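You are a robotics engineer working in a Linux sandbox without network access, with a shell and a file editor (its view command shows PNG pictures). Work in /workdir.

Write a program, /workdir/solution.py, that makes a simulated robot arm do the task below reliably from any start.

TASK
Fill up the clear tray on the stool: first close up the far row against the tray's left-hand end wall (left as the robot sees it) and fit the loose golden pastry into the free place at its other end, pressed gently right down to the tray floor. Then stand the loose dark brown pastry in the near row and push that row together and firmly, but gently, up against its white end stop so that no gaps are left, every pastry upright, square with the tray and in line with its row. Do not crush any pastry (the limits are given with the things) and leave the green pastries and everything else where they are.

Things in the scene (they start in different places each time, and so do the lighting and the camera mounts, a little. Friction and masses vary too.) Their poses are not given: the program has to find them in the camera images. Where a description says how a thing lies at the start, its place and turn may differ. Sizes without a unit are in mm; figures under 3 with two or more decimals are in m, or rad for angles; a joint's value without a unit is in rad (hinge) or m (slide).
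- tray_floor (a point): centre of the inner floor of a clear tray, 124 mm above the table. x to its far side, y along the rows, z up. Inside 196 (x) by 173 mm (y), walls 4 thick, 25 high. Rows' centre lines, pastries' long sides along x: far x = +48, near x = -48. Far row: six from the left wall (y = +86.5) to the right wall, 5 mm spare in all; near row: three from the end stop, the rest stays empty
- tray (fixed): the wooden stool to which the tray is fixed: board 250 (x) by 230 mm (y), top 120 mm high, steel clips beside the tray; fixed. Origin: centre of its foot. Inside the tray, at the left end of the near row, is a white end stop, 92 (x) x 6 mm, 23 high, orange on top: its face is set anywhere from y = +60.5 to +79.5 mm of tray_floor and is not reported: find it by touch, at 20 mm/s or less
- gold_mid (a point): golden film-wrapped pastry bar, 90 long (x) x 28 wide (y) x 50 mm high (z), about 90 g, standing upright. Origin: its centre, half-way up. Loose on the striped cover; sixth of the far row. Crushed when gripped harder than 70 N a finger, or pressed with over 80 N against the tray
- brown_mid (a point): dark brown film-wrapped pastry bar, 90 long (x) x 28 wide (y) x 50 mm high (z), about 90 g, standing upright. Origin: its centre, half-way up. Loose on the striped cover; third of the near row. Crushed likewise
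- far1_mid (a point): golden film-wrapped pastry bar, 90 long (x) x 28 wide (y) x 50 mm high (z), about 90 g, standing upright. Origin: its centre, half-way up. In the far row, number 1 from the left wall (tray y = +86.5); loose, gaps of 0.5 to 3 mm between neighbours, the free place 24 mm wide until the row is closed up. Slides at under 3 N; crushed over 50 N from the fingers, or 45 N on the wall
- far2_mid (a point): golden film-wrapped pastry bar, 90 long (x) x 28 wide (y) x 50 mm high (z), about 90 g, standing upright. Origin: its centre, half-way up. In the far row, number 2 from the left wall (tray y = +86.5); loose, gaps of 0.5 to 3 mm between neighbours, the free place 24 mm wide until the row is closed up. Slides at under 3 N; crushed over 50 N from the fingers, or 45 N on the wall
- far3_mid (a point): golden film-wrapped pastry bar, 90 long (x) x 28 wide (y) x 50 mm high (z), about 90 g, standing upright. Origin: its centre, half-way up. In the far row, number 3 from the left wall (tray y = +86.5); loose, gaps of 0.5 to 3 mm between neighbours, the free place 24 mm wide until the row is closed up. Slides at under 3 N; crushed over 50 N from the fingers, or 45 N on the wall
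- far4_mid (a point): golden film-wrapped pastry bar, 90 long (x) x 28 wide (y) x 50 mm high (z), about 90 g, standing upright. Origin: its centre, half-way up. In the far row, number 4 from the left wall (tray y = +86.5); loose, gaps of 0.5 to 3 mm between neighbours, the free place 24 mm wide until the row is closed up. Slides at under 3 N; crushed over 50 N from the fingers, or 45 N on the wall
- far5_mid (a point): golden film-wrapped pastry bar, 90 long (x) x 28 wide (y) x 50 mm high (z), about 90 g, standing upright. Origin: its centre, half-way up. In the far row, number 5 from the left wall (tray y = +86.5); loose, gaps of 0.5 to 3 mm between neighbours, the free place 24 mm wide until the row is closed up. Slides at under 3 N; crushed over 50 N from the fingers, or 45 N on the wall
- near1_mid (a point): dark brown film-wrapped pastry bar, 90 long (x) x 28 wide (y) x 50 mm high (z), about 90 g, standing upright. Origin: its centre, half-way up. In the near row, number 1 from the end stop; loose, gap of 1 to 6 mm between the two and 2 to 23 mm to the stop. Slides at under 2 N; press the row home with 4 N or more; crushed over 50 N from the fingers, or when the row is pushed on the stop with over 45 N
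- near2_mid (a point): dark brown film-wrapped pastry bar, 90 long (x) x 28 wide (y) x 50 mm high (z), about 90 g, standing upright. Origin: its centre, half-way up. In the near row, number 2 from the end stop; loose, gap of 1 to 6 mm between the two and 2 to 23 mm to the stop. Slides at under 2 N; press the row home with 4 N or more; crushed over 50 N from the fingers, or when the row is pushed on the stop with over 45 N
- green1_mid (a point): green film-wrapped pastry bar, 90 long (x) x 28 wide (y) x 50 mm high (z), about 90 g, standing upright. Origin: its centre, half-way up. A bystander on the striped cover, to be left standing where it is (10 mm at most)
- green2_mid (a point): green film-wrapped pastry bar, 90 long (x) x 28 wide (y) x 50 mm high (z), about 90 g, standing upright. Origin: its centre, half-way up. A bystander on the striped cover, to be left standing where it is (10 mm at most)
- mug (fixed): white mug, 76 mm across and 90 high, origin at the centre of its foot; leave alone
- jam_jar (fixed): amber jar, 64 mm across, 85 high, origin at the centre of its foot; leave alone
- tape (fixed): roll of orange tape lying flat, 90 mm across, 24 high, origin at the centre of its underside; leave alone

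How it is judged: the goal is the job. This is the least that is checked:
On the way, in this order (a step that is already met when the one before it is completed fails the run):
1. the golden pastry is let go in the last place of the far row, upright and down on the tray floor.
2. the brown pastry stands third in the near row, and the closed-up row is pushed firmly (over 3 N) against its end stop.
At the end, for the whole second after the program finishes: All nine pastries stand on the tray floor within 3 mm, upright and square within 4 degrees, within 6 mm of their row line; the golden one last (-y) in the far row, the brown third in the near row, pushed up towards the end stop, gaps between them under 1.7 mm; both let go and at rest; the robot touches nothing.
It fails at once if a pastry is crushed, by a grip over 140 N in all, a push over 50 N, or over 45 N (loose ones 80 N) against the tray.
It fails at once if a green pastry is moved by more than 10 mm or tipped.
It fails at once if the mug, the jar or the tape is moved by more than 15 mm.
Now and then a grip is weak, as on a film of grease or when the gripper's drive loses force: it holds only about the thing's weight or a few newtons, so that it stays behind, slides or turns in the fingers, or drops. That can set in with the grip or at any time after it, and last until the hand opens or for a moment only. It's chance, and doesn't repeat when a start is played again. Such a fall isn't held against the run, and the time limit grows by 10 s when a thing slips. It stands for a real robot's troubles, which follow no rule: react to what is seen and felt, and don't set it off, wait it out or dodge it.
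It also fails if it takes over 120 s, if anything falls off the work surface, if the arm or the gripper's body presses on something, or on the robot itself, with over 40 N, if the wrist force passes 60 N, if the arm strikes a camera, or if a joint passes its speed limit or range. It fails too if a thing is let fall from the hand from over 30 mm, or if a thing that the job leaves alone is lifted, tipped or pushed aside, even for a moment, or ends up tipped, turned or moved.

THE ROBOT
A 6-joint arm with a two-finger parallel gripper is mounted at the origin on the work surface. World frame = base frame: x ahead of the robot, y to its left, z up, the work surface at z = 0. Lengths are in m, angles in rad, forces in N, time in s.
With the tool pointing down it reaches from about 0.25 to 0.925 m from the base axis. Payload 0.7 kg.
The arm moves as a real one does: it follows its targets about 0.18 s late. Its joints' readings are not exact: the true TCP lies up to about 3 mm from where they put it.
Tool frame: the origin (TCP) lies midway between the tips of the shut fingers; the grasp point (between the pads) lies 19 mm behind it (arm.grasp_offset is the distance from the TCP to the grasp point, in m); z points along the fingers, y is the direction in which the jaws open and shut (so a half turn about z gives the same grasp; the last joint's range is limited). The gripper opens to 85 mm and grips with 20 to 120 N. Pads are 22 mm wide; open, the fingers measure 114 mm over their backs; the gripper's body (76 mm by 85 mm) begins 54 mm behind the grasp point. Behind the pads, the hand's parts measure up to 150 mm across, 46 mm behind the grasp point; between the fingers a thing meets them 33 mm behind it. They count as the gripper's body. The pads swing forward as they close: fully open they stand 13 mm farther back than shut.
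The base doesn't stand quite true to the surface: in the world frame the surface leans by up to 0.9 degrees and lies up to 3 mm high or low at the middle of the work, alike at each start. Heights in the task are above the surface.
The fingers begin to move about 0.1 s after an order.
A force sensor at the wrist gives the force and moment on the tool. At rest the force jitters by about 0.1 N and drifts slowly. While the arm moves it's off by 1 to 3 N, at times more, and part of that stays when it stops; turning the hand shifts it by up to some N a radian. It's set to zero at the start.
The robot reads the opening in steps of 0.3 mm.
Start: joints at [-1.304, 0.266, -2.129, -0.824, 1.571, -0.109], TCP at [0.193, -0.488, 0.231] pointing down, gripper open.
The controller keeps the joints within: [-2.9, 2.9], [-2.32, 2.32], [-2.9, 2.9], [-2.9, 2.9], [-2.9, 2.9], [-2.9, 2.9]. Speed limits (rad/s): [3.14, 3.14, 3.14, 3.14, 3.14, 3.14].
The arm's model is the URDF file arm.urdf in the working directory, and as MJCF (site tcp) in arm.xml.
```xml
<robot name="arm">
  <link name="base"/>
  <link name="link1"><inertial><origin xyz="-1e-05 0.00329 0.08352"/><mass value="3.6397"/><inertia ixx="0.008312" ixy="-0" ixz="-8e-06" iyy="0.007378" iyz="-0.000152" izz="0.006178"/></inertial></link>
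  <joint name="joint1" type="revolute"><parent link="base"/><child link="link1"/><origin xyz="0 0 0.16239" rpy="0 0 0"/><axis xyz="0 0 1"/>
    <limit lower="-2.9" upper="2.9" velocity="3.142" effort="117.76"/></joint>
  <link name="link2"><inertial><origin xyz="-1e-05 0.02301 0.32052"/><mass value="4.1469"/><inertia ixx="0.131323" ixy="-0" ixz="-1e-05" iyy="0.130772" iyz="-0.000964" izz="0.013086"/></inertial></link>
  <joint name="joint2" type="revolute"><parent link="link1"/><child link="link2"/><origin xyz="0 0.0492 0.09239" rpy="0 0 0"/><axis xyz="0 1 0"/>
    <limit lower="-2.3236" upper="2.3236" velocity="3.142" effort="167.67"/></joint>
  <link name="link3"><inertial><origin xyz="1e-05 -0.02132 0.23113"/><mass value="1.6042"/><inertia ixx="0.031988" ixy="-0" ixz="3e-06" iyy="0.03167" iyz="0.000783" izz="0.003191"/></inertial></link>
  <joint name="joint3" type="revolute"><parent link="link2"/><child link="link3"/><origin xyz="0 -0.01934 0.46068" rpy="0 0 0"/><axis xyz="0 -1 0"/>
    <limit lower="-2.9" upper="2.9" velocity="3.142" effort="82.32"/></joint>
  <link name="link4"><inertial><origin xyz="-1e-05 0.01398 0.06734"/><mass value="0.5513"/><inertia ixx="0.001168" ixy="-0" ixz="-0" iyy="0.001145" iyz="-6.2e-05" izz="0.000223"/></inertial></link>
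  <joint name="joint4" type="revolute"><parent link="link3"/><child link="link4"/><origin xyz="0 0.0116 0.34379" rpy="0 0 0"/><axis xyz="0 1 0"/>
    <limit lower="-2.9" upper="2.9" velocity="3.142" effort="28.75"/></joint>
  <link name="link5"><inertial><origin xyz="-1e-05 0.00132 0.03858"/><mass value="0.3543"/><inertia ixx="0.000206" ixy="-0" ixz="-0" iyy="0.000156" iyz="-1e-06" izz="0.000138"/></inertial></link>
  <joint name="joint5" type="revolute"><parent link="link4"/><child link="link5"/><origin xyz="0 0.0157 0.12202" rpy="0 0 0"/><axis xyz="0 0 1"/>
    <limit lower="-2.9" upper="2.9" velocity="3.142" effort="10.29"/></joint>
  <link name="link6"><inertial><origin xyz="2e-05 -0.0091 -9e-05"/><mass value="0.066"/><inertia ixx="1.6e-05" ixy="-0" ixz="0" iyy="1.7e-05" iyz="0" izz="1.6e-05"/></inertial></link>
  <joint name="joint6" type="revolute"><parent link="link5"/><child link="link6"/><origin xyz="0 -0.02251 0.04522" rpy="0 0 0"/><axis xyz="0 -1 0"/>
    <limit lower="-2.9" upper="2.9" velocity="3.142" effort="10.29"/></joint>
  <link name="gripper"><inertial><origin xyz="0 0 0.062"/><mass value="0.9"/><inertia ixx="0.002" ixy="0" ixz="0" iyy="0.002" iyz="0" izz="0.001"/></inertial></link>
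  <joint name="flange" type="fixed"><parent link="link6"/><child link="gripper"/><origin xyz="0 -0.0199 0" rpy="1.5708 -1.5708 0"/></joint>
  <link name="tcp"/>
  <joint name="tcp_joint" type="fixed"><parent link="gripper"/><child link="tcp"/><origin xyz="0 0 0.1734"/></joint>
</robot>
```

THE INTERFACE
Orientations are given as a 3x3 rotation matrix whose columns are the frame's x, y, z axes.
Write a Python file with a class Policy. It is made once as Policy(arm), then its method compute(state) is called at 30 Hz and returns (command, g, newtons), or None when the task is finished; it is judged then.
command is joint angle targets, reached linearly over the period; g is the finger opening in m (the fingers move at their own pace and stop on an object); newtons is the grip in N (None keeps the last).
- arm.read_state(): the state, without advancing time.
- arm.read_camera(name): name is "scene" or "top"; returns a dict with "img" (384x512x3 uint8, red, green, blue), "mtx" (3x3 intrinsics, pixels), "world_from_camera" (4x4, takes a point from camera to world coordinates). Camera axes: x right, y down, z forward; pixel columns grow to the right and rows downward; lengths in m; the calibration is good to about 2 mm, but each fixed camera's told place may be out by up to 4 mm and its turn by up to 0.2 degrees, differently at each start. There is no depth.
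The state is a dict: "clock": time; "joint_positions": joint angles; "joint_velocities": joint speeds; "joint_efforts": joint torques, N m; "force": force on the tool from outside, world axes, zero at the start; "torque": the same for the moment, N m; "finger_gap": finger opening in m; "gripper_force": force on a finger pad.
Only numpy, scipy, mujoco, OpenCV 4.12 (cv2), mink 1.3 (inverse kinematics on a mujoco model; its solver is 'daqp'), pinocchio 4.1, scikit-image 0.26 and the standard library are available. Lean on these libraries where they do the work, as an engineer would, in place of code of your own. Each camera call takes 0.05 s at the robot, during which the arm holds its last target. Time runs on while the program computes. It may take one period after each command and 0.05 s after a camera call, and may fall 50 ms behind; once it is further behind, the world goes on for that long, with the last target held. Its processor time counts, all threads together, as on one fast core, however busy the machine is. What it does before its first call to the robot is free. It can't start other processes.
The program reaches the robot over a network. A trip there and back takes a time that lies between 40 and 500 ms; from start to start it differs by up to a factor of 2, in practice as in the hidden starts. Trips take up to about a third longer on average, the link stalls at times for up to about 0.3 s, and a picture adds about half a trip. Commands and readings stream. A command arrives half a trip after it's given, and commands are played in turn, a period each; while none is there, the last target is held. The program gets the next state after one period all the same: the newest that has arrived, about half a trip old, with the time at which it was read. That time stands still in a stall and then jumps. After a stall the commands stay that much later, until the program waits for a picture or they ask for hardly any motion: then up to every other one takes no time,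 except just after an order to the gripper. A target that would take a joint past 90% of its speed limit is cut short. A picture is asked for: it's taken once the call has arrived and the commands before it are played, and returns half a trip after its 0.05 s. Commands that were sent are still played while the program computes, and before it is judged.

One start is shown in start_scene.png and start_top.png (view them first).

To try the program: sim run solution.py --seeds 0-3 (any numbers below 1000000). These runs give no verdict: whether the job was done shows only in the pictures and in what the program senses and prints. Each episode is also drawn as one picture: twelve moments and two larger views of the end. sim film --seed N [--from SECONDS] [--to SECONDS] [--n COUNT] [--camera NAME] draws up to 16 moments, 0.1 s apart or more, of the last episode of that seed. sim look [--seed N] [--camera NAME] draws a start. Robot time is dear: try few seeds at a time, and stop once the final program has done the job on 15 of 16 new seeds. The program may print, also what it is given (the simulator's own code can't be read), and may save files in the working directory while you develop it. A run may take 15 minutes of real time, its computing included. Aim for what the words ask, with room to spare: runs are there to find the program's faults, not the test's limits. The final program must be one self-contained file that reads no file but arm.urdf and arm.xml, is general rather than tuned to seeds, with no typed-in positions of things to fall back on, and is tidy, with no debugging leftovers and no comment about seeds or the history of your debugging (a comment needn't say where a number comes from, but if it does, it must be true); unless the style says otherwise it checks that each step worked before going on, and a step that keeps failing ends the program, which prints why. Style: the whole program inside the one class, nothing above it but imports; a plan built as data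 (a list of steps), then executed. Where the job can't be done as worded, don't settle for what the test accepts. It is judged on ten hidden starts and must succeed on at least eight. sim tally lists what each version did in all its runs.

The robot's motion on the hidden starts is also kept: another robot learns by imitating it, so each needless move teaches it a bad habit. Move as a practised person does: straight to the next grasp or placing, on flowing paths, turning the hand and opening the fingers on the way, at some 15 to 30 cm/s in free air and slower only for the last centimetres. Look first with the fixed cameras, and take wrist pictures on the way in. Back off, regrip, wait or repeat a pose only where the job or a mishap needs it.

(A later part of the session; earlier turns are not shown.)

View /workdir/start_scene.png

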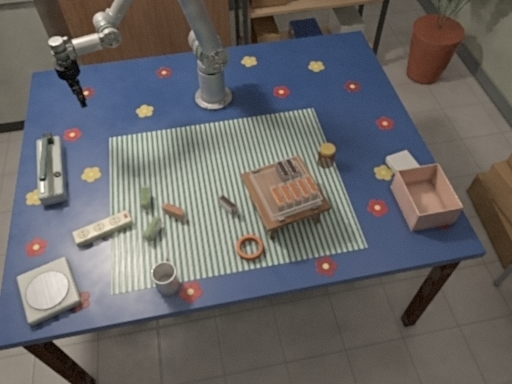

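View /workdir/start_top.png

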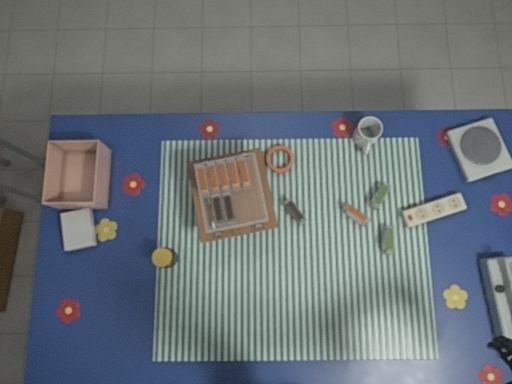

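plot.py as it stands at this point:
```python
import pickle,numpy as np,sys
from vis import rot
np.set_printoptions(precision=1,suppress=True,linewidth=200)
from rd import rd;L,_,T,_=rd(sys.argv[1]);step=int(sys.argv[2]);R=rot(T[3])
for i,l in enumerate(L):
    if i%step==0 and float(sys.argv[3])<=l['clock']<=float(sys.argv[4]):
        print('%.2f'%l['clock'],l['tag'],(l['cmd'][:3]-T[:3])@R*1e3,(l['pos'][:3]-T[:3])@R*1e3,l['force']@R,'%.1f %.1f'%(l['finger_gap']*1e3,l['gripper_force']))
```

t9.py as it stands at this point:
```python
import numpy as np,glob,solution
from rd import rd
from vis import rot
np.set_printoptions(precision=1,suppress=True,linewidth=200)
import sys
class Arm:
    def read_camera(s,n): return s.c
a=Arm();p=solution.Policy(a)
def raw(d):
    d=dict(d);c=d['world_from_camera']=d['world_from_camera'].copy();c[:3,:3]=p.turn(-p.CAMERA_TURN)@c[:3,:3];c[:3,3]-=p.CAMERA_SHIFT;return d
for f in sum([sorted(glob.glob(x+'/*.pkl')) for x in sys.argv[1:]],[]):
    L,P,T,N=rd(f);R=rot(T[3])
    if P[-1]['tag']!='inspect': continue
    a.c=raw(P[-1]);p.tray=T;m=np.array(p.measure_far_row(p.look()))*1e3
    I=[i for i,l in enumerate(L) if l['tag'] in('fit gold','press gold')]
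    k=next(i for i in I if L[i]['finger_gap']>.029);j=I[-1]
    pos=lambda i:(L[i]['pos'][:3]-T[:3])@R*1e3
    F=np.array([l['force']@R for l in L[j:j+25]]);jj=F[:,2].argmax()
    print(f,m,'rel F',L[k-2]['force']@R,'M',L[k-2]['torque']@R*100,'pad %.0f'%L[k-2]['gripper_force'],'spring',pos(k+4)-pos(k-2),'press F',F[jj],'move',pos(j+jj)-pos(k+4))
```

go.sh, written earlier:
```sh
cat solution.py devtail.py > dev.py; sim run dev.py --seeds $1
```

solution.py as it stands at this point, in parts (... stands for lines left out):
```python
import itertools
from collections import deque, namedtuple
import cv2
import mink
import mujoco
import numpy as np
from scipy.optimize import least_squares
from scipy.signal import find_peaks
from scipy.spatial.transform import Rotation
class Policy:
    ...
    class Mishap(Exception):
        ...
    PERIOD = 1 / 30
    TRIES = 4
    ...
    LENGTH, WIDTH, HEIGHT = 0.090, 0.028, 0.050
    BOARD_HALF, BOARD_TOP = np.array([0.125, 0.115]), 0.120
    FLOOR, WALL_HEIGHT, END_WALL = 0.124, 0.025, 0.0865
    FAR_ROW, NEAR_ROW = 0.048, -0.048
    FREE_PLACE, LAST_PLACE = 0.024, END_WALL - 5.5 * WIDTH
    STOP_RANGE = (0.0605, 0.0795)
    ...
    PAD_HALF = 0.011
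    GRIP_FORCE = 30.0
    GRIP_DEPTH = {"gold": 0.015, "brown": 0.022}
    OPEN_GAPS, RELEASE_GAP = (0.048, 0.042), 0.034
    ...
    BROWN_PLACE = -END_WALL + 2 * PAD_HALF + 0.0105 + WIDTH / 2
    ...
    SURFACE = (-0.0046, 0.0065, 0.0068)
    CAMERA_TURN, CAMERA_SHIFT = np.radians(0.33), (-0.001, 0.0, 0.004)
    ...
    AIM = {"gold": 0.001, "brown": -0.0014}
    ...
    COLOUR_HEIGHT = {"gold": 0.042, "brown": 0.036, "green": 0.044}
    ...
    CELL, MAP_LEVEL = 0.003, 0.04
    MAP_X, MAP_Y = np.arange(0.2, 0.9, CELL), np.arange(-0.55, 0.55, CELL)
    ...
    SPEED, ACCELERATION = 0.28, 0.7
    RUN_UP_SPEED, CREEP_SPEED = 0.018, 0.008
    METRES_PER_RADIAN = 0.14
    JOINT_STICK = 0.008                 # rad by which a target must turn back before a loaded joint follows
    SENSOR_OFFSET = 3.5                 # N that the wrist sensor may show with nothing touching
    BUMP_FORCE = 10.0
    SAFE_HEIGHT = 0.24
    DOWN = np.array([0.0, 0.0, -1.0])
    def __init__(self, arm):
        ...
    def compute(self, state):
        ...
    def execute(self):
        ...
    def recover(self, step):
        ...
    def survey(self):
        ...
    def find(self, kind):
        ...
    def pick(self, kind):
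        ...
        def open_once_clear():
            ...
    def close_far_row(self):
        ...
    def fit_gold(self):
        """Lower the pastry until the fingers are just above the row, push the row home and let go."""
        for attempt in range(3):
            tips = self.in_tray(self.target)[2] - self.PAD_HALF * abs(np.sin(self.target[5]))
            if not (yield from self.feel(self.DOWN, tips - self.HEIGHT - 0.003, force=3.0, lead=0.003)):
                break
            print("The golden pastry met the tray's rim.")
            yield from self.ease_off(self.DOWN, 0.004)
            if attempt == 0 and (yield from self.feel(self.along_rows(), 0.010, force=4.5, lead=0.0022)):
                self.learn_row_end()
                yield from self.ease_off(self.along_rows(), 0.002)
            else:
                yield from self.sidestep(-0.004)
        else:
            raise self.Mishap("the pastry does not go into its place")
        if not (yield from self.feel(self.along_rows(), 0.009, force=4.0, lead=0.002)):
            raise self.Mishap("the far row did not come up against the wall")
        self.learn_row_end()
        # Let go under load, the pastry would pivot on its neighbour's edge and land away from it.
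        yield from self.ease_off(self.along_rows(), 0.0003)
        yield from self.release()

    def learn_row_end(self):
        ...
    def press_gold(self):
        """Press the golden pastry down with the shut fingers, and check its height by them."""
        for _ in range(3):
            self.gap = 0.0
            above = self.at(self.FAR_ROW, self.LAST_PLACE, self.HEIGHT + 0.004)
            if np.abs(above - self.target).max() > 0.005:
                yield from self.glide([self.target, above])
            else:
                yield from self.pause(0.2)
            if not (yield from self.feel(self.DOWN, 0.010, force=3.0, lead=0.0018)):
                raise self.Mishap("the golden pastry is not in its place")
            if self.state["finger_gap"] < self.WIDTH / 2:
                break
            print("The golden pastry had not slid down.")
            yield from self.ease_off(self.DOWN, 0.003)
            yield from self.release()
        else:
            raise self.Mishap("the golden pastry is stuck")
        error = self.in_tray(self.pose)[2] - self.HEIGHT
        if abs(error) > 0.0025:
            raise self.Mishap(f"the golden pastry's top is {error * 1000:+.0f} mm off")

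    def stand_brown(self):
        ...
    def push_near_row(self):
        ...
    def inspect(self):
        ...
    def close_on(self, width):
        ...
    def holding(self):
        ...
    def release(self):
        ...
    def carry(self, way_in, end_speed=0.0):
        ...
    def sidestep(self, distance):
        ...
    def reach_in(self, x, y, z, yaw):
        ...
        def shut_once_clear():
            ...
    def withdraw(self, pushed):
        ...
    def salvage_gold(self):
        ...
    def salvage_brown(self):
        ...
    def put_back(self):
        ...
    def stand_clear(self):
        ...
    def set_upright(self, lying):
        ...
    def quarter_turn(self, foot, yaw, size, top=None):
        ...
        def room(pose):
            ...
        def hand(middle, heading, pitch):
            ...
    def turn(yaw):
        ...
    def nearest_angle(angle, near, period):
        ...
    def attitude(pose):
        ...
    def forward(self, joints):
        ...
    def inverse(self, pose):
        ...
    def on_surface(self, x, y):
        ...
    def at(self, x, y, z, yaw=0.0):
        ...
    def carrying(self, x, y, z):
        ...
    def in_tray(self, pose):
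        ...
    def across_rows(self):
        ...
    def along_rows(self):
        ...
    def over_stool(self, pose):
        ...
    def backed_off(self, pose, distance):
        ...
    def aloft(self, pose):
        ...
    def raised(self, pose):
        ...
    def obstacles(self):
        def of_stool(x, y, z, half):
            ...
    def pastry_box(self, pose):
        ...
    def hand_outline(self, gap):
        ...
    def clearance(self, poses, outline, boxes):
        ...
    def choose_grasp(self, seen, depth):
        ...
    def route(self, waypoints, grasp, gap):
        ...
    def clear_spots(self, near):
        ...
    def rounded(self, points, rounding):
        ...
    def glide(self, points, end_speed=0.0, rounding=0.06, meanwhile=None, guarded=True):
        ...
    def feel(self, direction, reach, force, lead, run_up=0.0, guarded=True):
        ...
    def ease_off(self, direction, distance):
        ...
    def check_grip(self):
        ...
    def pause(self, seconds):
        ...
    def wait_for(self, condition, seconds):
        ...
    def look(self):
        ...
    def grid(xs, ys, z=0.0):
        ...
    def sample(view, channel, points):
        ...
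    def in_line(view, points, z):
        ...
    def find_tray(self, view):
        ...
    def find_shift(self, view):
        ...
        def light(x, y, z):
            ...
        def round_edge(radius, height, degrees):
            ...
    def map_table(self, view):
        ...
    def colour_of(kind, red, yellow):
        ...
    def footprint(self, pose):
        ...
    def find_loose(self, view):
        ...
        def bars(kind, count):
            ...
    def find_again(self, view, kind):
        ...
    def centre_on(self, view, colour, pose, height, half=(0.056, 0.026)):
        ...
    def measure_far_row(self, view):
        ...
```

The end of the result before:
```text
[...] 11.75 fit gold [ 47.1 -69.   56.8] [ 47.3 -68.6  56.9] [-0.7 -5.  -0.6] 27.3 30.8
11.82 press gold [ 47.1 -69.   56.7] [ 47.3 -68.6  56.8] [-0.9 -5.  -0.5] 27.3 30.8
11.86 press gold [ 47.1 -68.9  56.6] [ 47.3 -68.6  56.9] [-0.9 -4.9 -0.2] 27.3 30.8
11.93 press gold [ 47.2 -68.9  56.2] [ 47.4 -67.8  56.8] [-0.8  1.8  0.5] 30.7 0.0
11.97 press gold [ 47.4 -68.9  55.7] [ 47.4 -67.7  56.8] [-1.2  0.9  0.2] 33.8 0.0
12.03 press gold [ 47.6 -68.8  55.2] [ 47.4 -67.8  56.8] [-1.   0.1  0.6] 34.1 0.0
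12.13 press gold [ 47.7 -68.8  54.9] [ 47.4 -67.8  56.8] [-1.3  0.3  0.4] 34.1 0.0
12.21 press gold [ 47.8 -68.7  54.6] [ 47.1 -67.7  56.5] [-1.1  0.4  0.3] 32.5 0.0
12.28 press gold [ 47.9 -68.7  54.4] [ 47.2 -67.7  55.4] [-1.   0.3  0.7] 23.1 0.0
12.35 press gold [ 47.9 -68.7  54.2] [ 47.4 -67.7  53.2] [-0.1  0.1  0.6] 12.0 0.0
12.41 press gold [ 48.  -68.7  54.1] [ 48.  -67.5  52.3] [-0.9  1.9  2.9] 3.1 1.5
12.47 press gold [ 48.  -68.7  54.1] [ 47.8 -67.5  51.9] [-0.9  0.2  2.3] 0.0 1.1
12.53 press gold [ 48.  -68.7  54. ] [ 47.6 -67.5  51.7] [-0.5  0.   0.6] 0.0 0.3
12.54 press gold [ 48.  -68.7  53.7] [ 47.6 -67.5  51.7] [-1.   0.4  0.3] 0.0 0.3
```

```bash
cd /workdir && python plot.py 493_73 2 9.2 13.8; python ev.py 3
```

View /workdir/z1.png

```text
9.20 fit gold [ 45.8 -69.9  59.2] [ 45.8 -69.9  62.2] [ 0.4 -1.  -0.6] 27.3 30.8
9.24 fit gold [ 45.8 -69.9  59. ] [ 45.8 -69.9  62. ] [ 0.4 -1.2 -0.6] 27.3 30.8
9.31 fit gold [ 45.8 -69.9  58.6] [ 45.8 -69.9  61.6] [ 0.5 -1.1 -0.4] 27.3 30.8
9.41 fit gold [ 45.8 -69.6  58.5] [ 45.8 -69.9  60.9] [ 0.5 -1.2 -0.8] 27.3 30.8
9.45 fit gold [ 45.8 -69.1  58.5] [ 45.8 -69.9  60.7] [ 0.4 -0.9 -0.9] 27.3 30.8
9.52 fit gold [ 45.8 -68.6  58.5] [ 45.8 -69.9  60.3] [ 0.5 -0.8 -0.7] 27.3 30.8
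9.59 fit gold [ 45.8 -68.   58.5] [ 45.8 -69.9  60. ] [ 0.5 -0.9 -0.5] 27.3 30.8
9.66 fit gold [ 45.8 -67.9  58.5] [ 45.8 -69.9  59.7] [ 0.5 -0.7 -0.8] 27.3 30.8
9.74 fit gold [ 45.8 -67.9  58.5] [ 45.8 -69.9  59.3] [ 0.5 -0.7 -0.5] 27.3 30.8
9.79 fit gold [ 45.8 -67.7  58.5] [ 45.8 -69.9  59. ] [ 0.4 -0.6 -0.6] 27.3 30.8
9.86 fit gold [ 45.8 -67.5  58.5] [ 45.8 -69.8  58.7] [ 0.4 -1.2 -0.7] 27.3 30.8
9.93 fit gold [ 45.8 -67.3  58.5] [ 45.8 -69.5  58.6] [ 0.2 -2.8 -0.1] 27.3 30.9
10.01 fit gold [ 45.8 -67.2  58.5] [ 46.  -69.3  58.6] [ 0.8 -5.3 -0. ] 27.3 30.9
10.07 fit gold [ 45.8 -74.   58.5] [ 46.  -69.3  58.7] [ 0.7 -6.6  0.3] 27.3 31.0
10.11 fit gold [ 45.8 -74.   58.5] [ 46.  -69.3  58.7] [ 0.5 -7.   0.3] 27.3 31.0
10.18 fit gold [ 45.8 -74.   58.5] [ 46.  -69.3  58.7] [ 0.3 -7.4  0.5] 27.3 31.0
10.27 fit gold [ 45.8 -69.6  58.5] [ 46.  -69.3  58.7] [ 0.5 -8.1  0.6] 27.3 31.1
10.34 fit gold [ 45.8 -69.6  58.5] [ 46.1 -69.2  58.7] [ 0.9 -8.6  0.5] 27.3 31.1
10.34 fit gold [ 45.8 -69.6  58.5] [ 46.1 -69.2  58.7] [ 0.9 -8.6  0.5] 27.3 31.1
10.34 fit gold [ 45.8 -69.6  58.5] [ 46.1 -69.2  58.7] [ 0.9 -8.6  0.5] 27.3 31.1
10.54 fit gold [ 45.8 -69.6  58.5] [ 46.1 -69.3  58.6] [ 0.8 -4.2 -1. ] 27.3 30.9
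10.59 fit gold [ 45.8 -69.6  58.5] [ 46.1 -69.3  58.7] [ 1.1 -2.3 -1.3] 27.3 30.8
10.65 fit gold [ 45.8 -69.6  58.5] [ 46.1 -69.5  58.6] [ 0.4  0.3 -1. ] 27.3 30.8
10.71 fit gold [ 45.8 -69.6  58.5] [ 46.1 -70.   58.6] [ 0.6  0.2 -1. ] 27.3 30.8
10.81 fit gold [ 45.8 -69.6  58.5] [ 46.  -70.3  58.4] [ 0.5 -0.2 -1.1] 27.3 30.8
10.88 fit gold [ 45.8 -69.6  58.5] [ 46.  -70.3  58.4] [ 0.5 -0.  -1. ] 27.3 30.8
10.93 fit gold [ 45.8 -69.6  58.5] [ 46.  -70.3  58.4] [ 0.5 -0.2 -1. ] 27.3 30.8
11.01 fit gold [ 45.8 -69.6  58.5] [ 46.  -70.2  58.3] [ 0.5  0.  -1. ] 27.3 30.8
11.07 fit gold [ 45.8 -69.6  58.5] [ 46.  -70.2  58.3] [ 0.4 -0.2 -0.8] 27.3 30.8
11.10 press gold [ 45.9 -69.6  58.5] [ 46.  -70.2  58.3] [ 0.6 -0.2 -0.9] 27.3 30.8
11.17 press gold [ 45.9 -69.6  58.3] [ 46.  -70.1  58.3] [ 0.6 -0.  -1.2] 27.3 30.8
11.28 press gold [ 46.1 -69.6  57.9] [ 46.  -70.1  58.3] [ 0.6 -0.2 -0.5] 33.8 0.0
11.34 press gold [ 46.4 -69.5  57.3] [ 46.  -70.1  58.3] [ 0.5 -0.1 -0.1] 34.1 0.0
11.41 press gold [ 46.8 -69.5  56.6] [ 46.  -70.1  58.3] [ 0.5 -0.1 -0.3] 34.1 0.0
11.43 press gold [ 47.1 -69.4  55.9] [ 46.  -70.1  58.3] [ 0.5 -0.1 -0.3] 34.1 0.0
11.49 press gold [ 47.3 -69.4  55.4] [ 46.  -70.1  58.3] [ 0.9 -0.2  0.1] 34.1 0.0
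11.61 press gold [ 47.5 -69.4  55. ] [ 45.5 -69.8  56.1] [1.  0.2 0.2] 21.8 0.0
11.66 press gold [ 47.7 -69.4  54.7] [ 45.7 -69.4  54.7] [ 1.  -0.  -0.3] 14.6 0.0
11.72 press gold [ 47.8 -69.3  54.5] [ 46.4 -68.5  53.7] [-0.1  1.2  3.5] 4.4 1.9
11.81 press gold [ 47.9 -69.3  54.3] [ 47.5 -67.9  53. ] [-0.1 -0.5  3.8] 0.0 2.1
11.87 press gold [ 47.9 -69.3  54.1] [ 47.9 -67.7  52.5] [0.4 0.4 2.7] 0.0 1.4
11.93 press gold [ 48.  -69.3  54.1] [ 47.8 -67.6  52.1] [0.9 0.  2.4] 0.0 0.9
12.01 press gold [ 48.  -69.3  54. ] [ 47.6 -67.5  51.6] [ 1.4 -0.3  0.6] 0.0 0.2
12.07 press gold [ 48.  -69.3  53.7] [ 47.3 -67.4  51.2] [ 0.8 -0.3  0.2] 0.0 0.2
12.14 press gold [ 48.  -69.3  53.2] [ 47.2 -67.3  50.9] [0.6 0.1 0.3] 0.0 0.1
12.19 press gold [ 48.  -69.3  52.7] [ 47.1 -67.3  50.7] [ 0.8 -0.1  0. ] 0.0 0.1
12.26 press gold [ 48.  -69.3  52.1] [ 47.  -67.3  50.5] [ 0.8 -0.4  0.1] 0.0 0.0
12.34 press gold [ 48.  -69.3  51.6] [ 46.9 -67.2  50.4] [ 0.6 -0.2  0.1] 0.0 0.0
12.41 press gold [ 48.  -69.3  51.1] [ 46.9 -67.2  50.4] [ 0.5  0.  -0.1] 0.0 0.0
12.47 press gold [ 48.  -69.3  50.5] [ 47.1 -67.4  50.7] [ 0.7 -0.1  0.2] 0.0 0.0
12.54 press gold [ 48.  -69.3  50. ] [ 47.3 -67.8  50.9] [ 0.8  0.1 -0. ] 0.0 0.0
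12.56 press gold [ 48.  -69.3  49.5] [ 47.4 -67.9  51. ] [ 0.7 -0.1  0. ] 0.0 0.0
12.56 press gold [ 48.  -69.3  49.1] [ 47.4 -67.9  51. ] [ 0.7 -0.1  0. ] 0.0 0.0
12.72 press gold [ 48.  -69.3  49.1] [ 47.9 -68.8  51.9] [ 0.8 -0.  -0.1] 0.0 0.0
12.81 press gold [ 48.  -69.3  49.1] [ 48. -69.  52.] [ 0.9 -0.   0.1] 0.0 0.0
12.87 press gold [ 48.  -69.3  49.1] [ 48.1 -69.1  52.1] [ 1.  -0.1  0.1] 0.0 0.0
12.93 press gold [ 48.  -69.3  49.1] [ 48.1 -69.2  52.2] [ 0.7 -0.1  0. ] 0.0 0.0
13.00 press gold [ 48.  -69.3  49.1] [ 48.2 -69.3  52.2] [ 0.9 -0.6 -0.1] 0.0 0.0
13.07 press gold [ 48.  -69.3  49.1] [ 48.3 -69.3  52.3] [ 0.7 -0.2 -0.3] 0.0 0.0
13.14 press gold [ 48.  -69.3  49.1] [ 48.4 -69.4  52.2] [ 1.  -0.1 -0. ] 0.0 0.0
13.20 press gold [ 48.  -69.3  49.1] [ 48.3 -69.4  51.7] [ 1.1 -0.1  0. ] 0.0 0.0
13.27 press gold [ 48.  -69.3  49.1] [ 48.2 -69.3  50.9] [ 0.9 -0.1 -0.1] 0.0 0.0
13.32 press gold [ 48.  -69.3  48.6] [ 48.1 -69.3  50.4] [ 0.9 -0.3 -0.1] 0.0 0.0
13.39 press gold [ 48.  -69.3  48.2] [ 48.1 -69.3  50. ] [0.2 0.1 2.5] 0.0 1.3
13.43 press gold [ 48.  -69.3  48.2] [ 48.2 -69.3  50. ] [ 0.2 -0.   2.7] 0.0 1.3
13.49 pick brown [ 48.  -69.3  48.9] [ 48.3 -69.3  49.9] [-0.4 -0.1  3.7] 0.0 1.8
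13.60 pick brown [ 48.  -69.3  51.7] [ 48.4 -69.4  49.9] [-0.7  0.2  5.1] 0.0 2.6
13.62 pick brown [ 48.  -69.3  57.9] [ 48.4 -69.4  49.9] [-0.8  0.1  5. ] 0.0 2.7
13.66 pick brown [ 48.  -69.3  65.4] [ 48.5 -69.4  49.9] [-0.9  0.1  5.7] 0.0 2.9
13.72 pick brown [ 47.5 -70.6  70.1] [ 48.5 -69.4  49.9] [-0.8  0.   5.8] 0.0 3.0
13.79 pick brown [ 46.  -74.4  72.7] [ 48.6 -69.4  49.9] [-1.1  0.4  6.8] 0.0 3.4
591_157 t 31 gold x [ 1.4  0.7  1.6 -0.6  0.4 -1.7] pitch [27.5 28.2 27.9 28.9 26.7] | brown x [ 0.1 -2.5 -1.9] pitch [28. 28.]
473_56 t 39 gold x [ 0.2 -1.4  1.2  0.3  1.1 -0.9] pitch [27.6 28.2 28.1 28.3 31.5] | brown x [-3.4 -0.5 -2.3] pitch [28.2 28.4]
493_73 t 39 gold x [ 1.  -0.8 -0.1  0.9 -0.3  0.3] pitch [27.6 28.1 28.  28.4 31.6] | brown x [-0.8 -0.4 -0.5] pitch [27.4 27.8]
```

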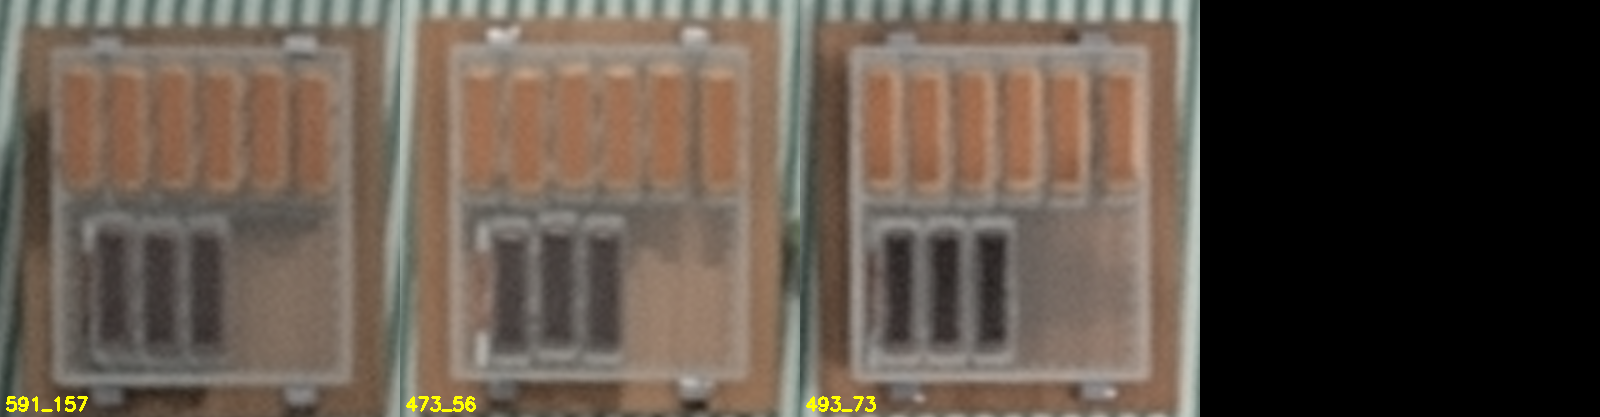

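```bash
cd /workdir && python - <<'E'
s=open('solution.py').read()
def sub(a,b):
    global s
    assert s.count(a)==1,a; s=s.replace(a,b)
sub("self.along_rows(), 0.0003)","self.along_rows(), 0.0006)")
sub("""                yield from self.glide([self.target, above])
""","""                yield from self.glide([self.target, above + [0, 0, 0.014, 0, 0, 0], above], rounding=0.005)
""")
open('solution.py','w').write(s)
E
mkdir -p runs_v2c; mv runs/* runs_v2c/; sh go.sh 181,114,191,148; python t9.py runs; python ev.py 4
```

```text
seed 181: ran (35.56 s, 0.22 s of it while the program computed)
  peaks (forces smoothed over 0.04 s; joint_speed as a share of its limit): {'wrist_N': 20.35, 'joint_speed': 0.64}
  printed:
      log 493_73
      tilt [ 0. 30.]
      gap, x [0.3 3. ]  | pick gold 4.8s shift [0. 0.] | fit gold 11.2s shift [ 0.1 -1.5] | press gold 14.3s | stand brown 23.6s
    The tray is filled.
seed 114: ran (34.38 s, 0.23 s of it while the program computed)
  peaks (forces smoothed over 0.04 s; joint_speed as a share of its limit): {'wrist_N': 11.95, 'joint_speed': 0.63}
  printed:
      log 520_67
      tilt [ 0. 20.]
      gap, x [ 1.3 -1.7]  | pick gold 4.1s shift [2.5 4.5] | fit gold 11.3s shift [2.4 5.3] | press gold 14.0s | stand brown 23.2s
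    The tray is filled.
seed 191: ran (41.91 s, 0.16 s of it while the program computed)
  peaks (forces smoothed over 0.04 s; joint_speed as a share of its limit): {'wrist_N': 12.13, 'joint_speed': 0.63}
  printed:
      log 594_174
      tilt [  0. -10.]
      gap, x [ 0.8 -4.6]  | pick gold 4.6s shift [-1.  -0.5] | fit gold 12.4s shift [-1.  -2.5] | press gold 15.8s | stand brown 26.2s
    The golden pastry is out of line.
    The tray is filled.
seed 148: ran (44.44 s, 0.33 s of it while the program computed)
  peaks (forces smoothed over 0.04 s; joint_speed as a share of its limit): {'wrist_N': 13.96, 'joint_speed': 0.63}
  printed:
      log 527_236
      tilt [  0. -20.]
    The brown pastry met the tray's rim.
      gap, x [ 3.8 -3. ]  | pick gold 4.5s shift [-0.5  3. ] | fit gold 12.8s shift [-0.5  2.6] | press gold 14.7s | stand brown 28.5s
    The far row has a gap.
    The tray is filled.
seed 114 drawn, picture: /workdir/pics/film_55_114.png
seed 148 drawn, picture: /workdir/pics/film_55_148.png
seed 181 drawn, picture: /workdir/pics/film_55_181.png
seed 191 drawn, picture: /workdir/pics/film_55_191.png
4 run
runs/493_73.pkl [0.3 3. ] rel F [ 0.3 -0.7 -0.9] M [ -7.5 -34.9   5.3] pad 23 spring [0.  0.1 0. ] press F [-11.4   1.3  16.6] move [ 2.1  0.2 -8.8]
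runs/520_67.pkl [ 1.3 -1.7] rel F [-0.9 -1.  -0.9] M [-35.7 -21.6  18.8] pad 30 spring [ 0.1  0.4 -0. ] press F [2.3 0.1 7.5] move [ 0.3 -0.4 -6.6]
runs/527_236.pkl [ 3.8 -3. ] rel F [ 1.3 -0.6  0.1] M [ 0.2  4.  -2.7] pad 0 spring [-0.   0.1  0. ] press F [-0.2 -0.5  8.6] move [ 1.5 -0.4 -2.4]
runs/594_174.pkl [ 0.8 -4.6] rel F [-0.4  0.  -0.9] M [-6.5 16.1 -2.9] pad 33 spring [0.  0.1 0. ] press F [2.4 0.5 9. ] move [-1.4  0.2 -4.4]
520_67 t 32 gold x [ 0.8  2.1  0.7  1.3  0.5 -1.6] pitch [27.3 28.3 28.1 28.1 29.3] | brown x [-2.2 -2.  -0.1] pitch [28.3 27.5]
493_73 t 34 gold x [ 1.1 -0.7 -0.2  0.8 -0.3  3.2] pitch [27.7 28.1 28.  28.2 27.5] | brown x [-0.8 -0.6 -0.9] pitch [27.5 27.9]
594_174 t 40 gold x [-0.5 -1.8 -0.2 -1.7 -2.3 -4.5] pitch [27.6 28.3 28.1 28.1 28.8] | brown x [ 1.3 -2.4  0.9] pitch [28.1 28. ]
527_236 t 43 gold x [ 0.2  0.5  2.   2.1 -0.6 -2.9] pitch [28.1 28.1 28.2 27.8 31.7] | brown x [-2.  -1.6  0.2] pitch [27.8 28.2]
```

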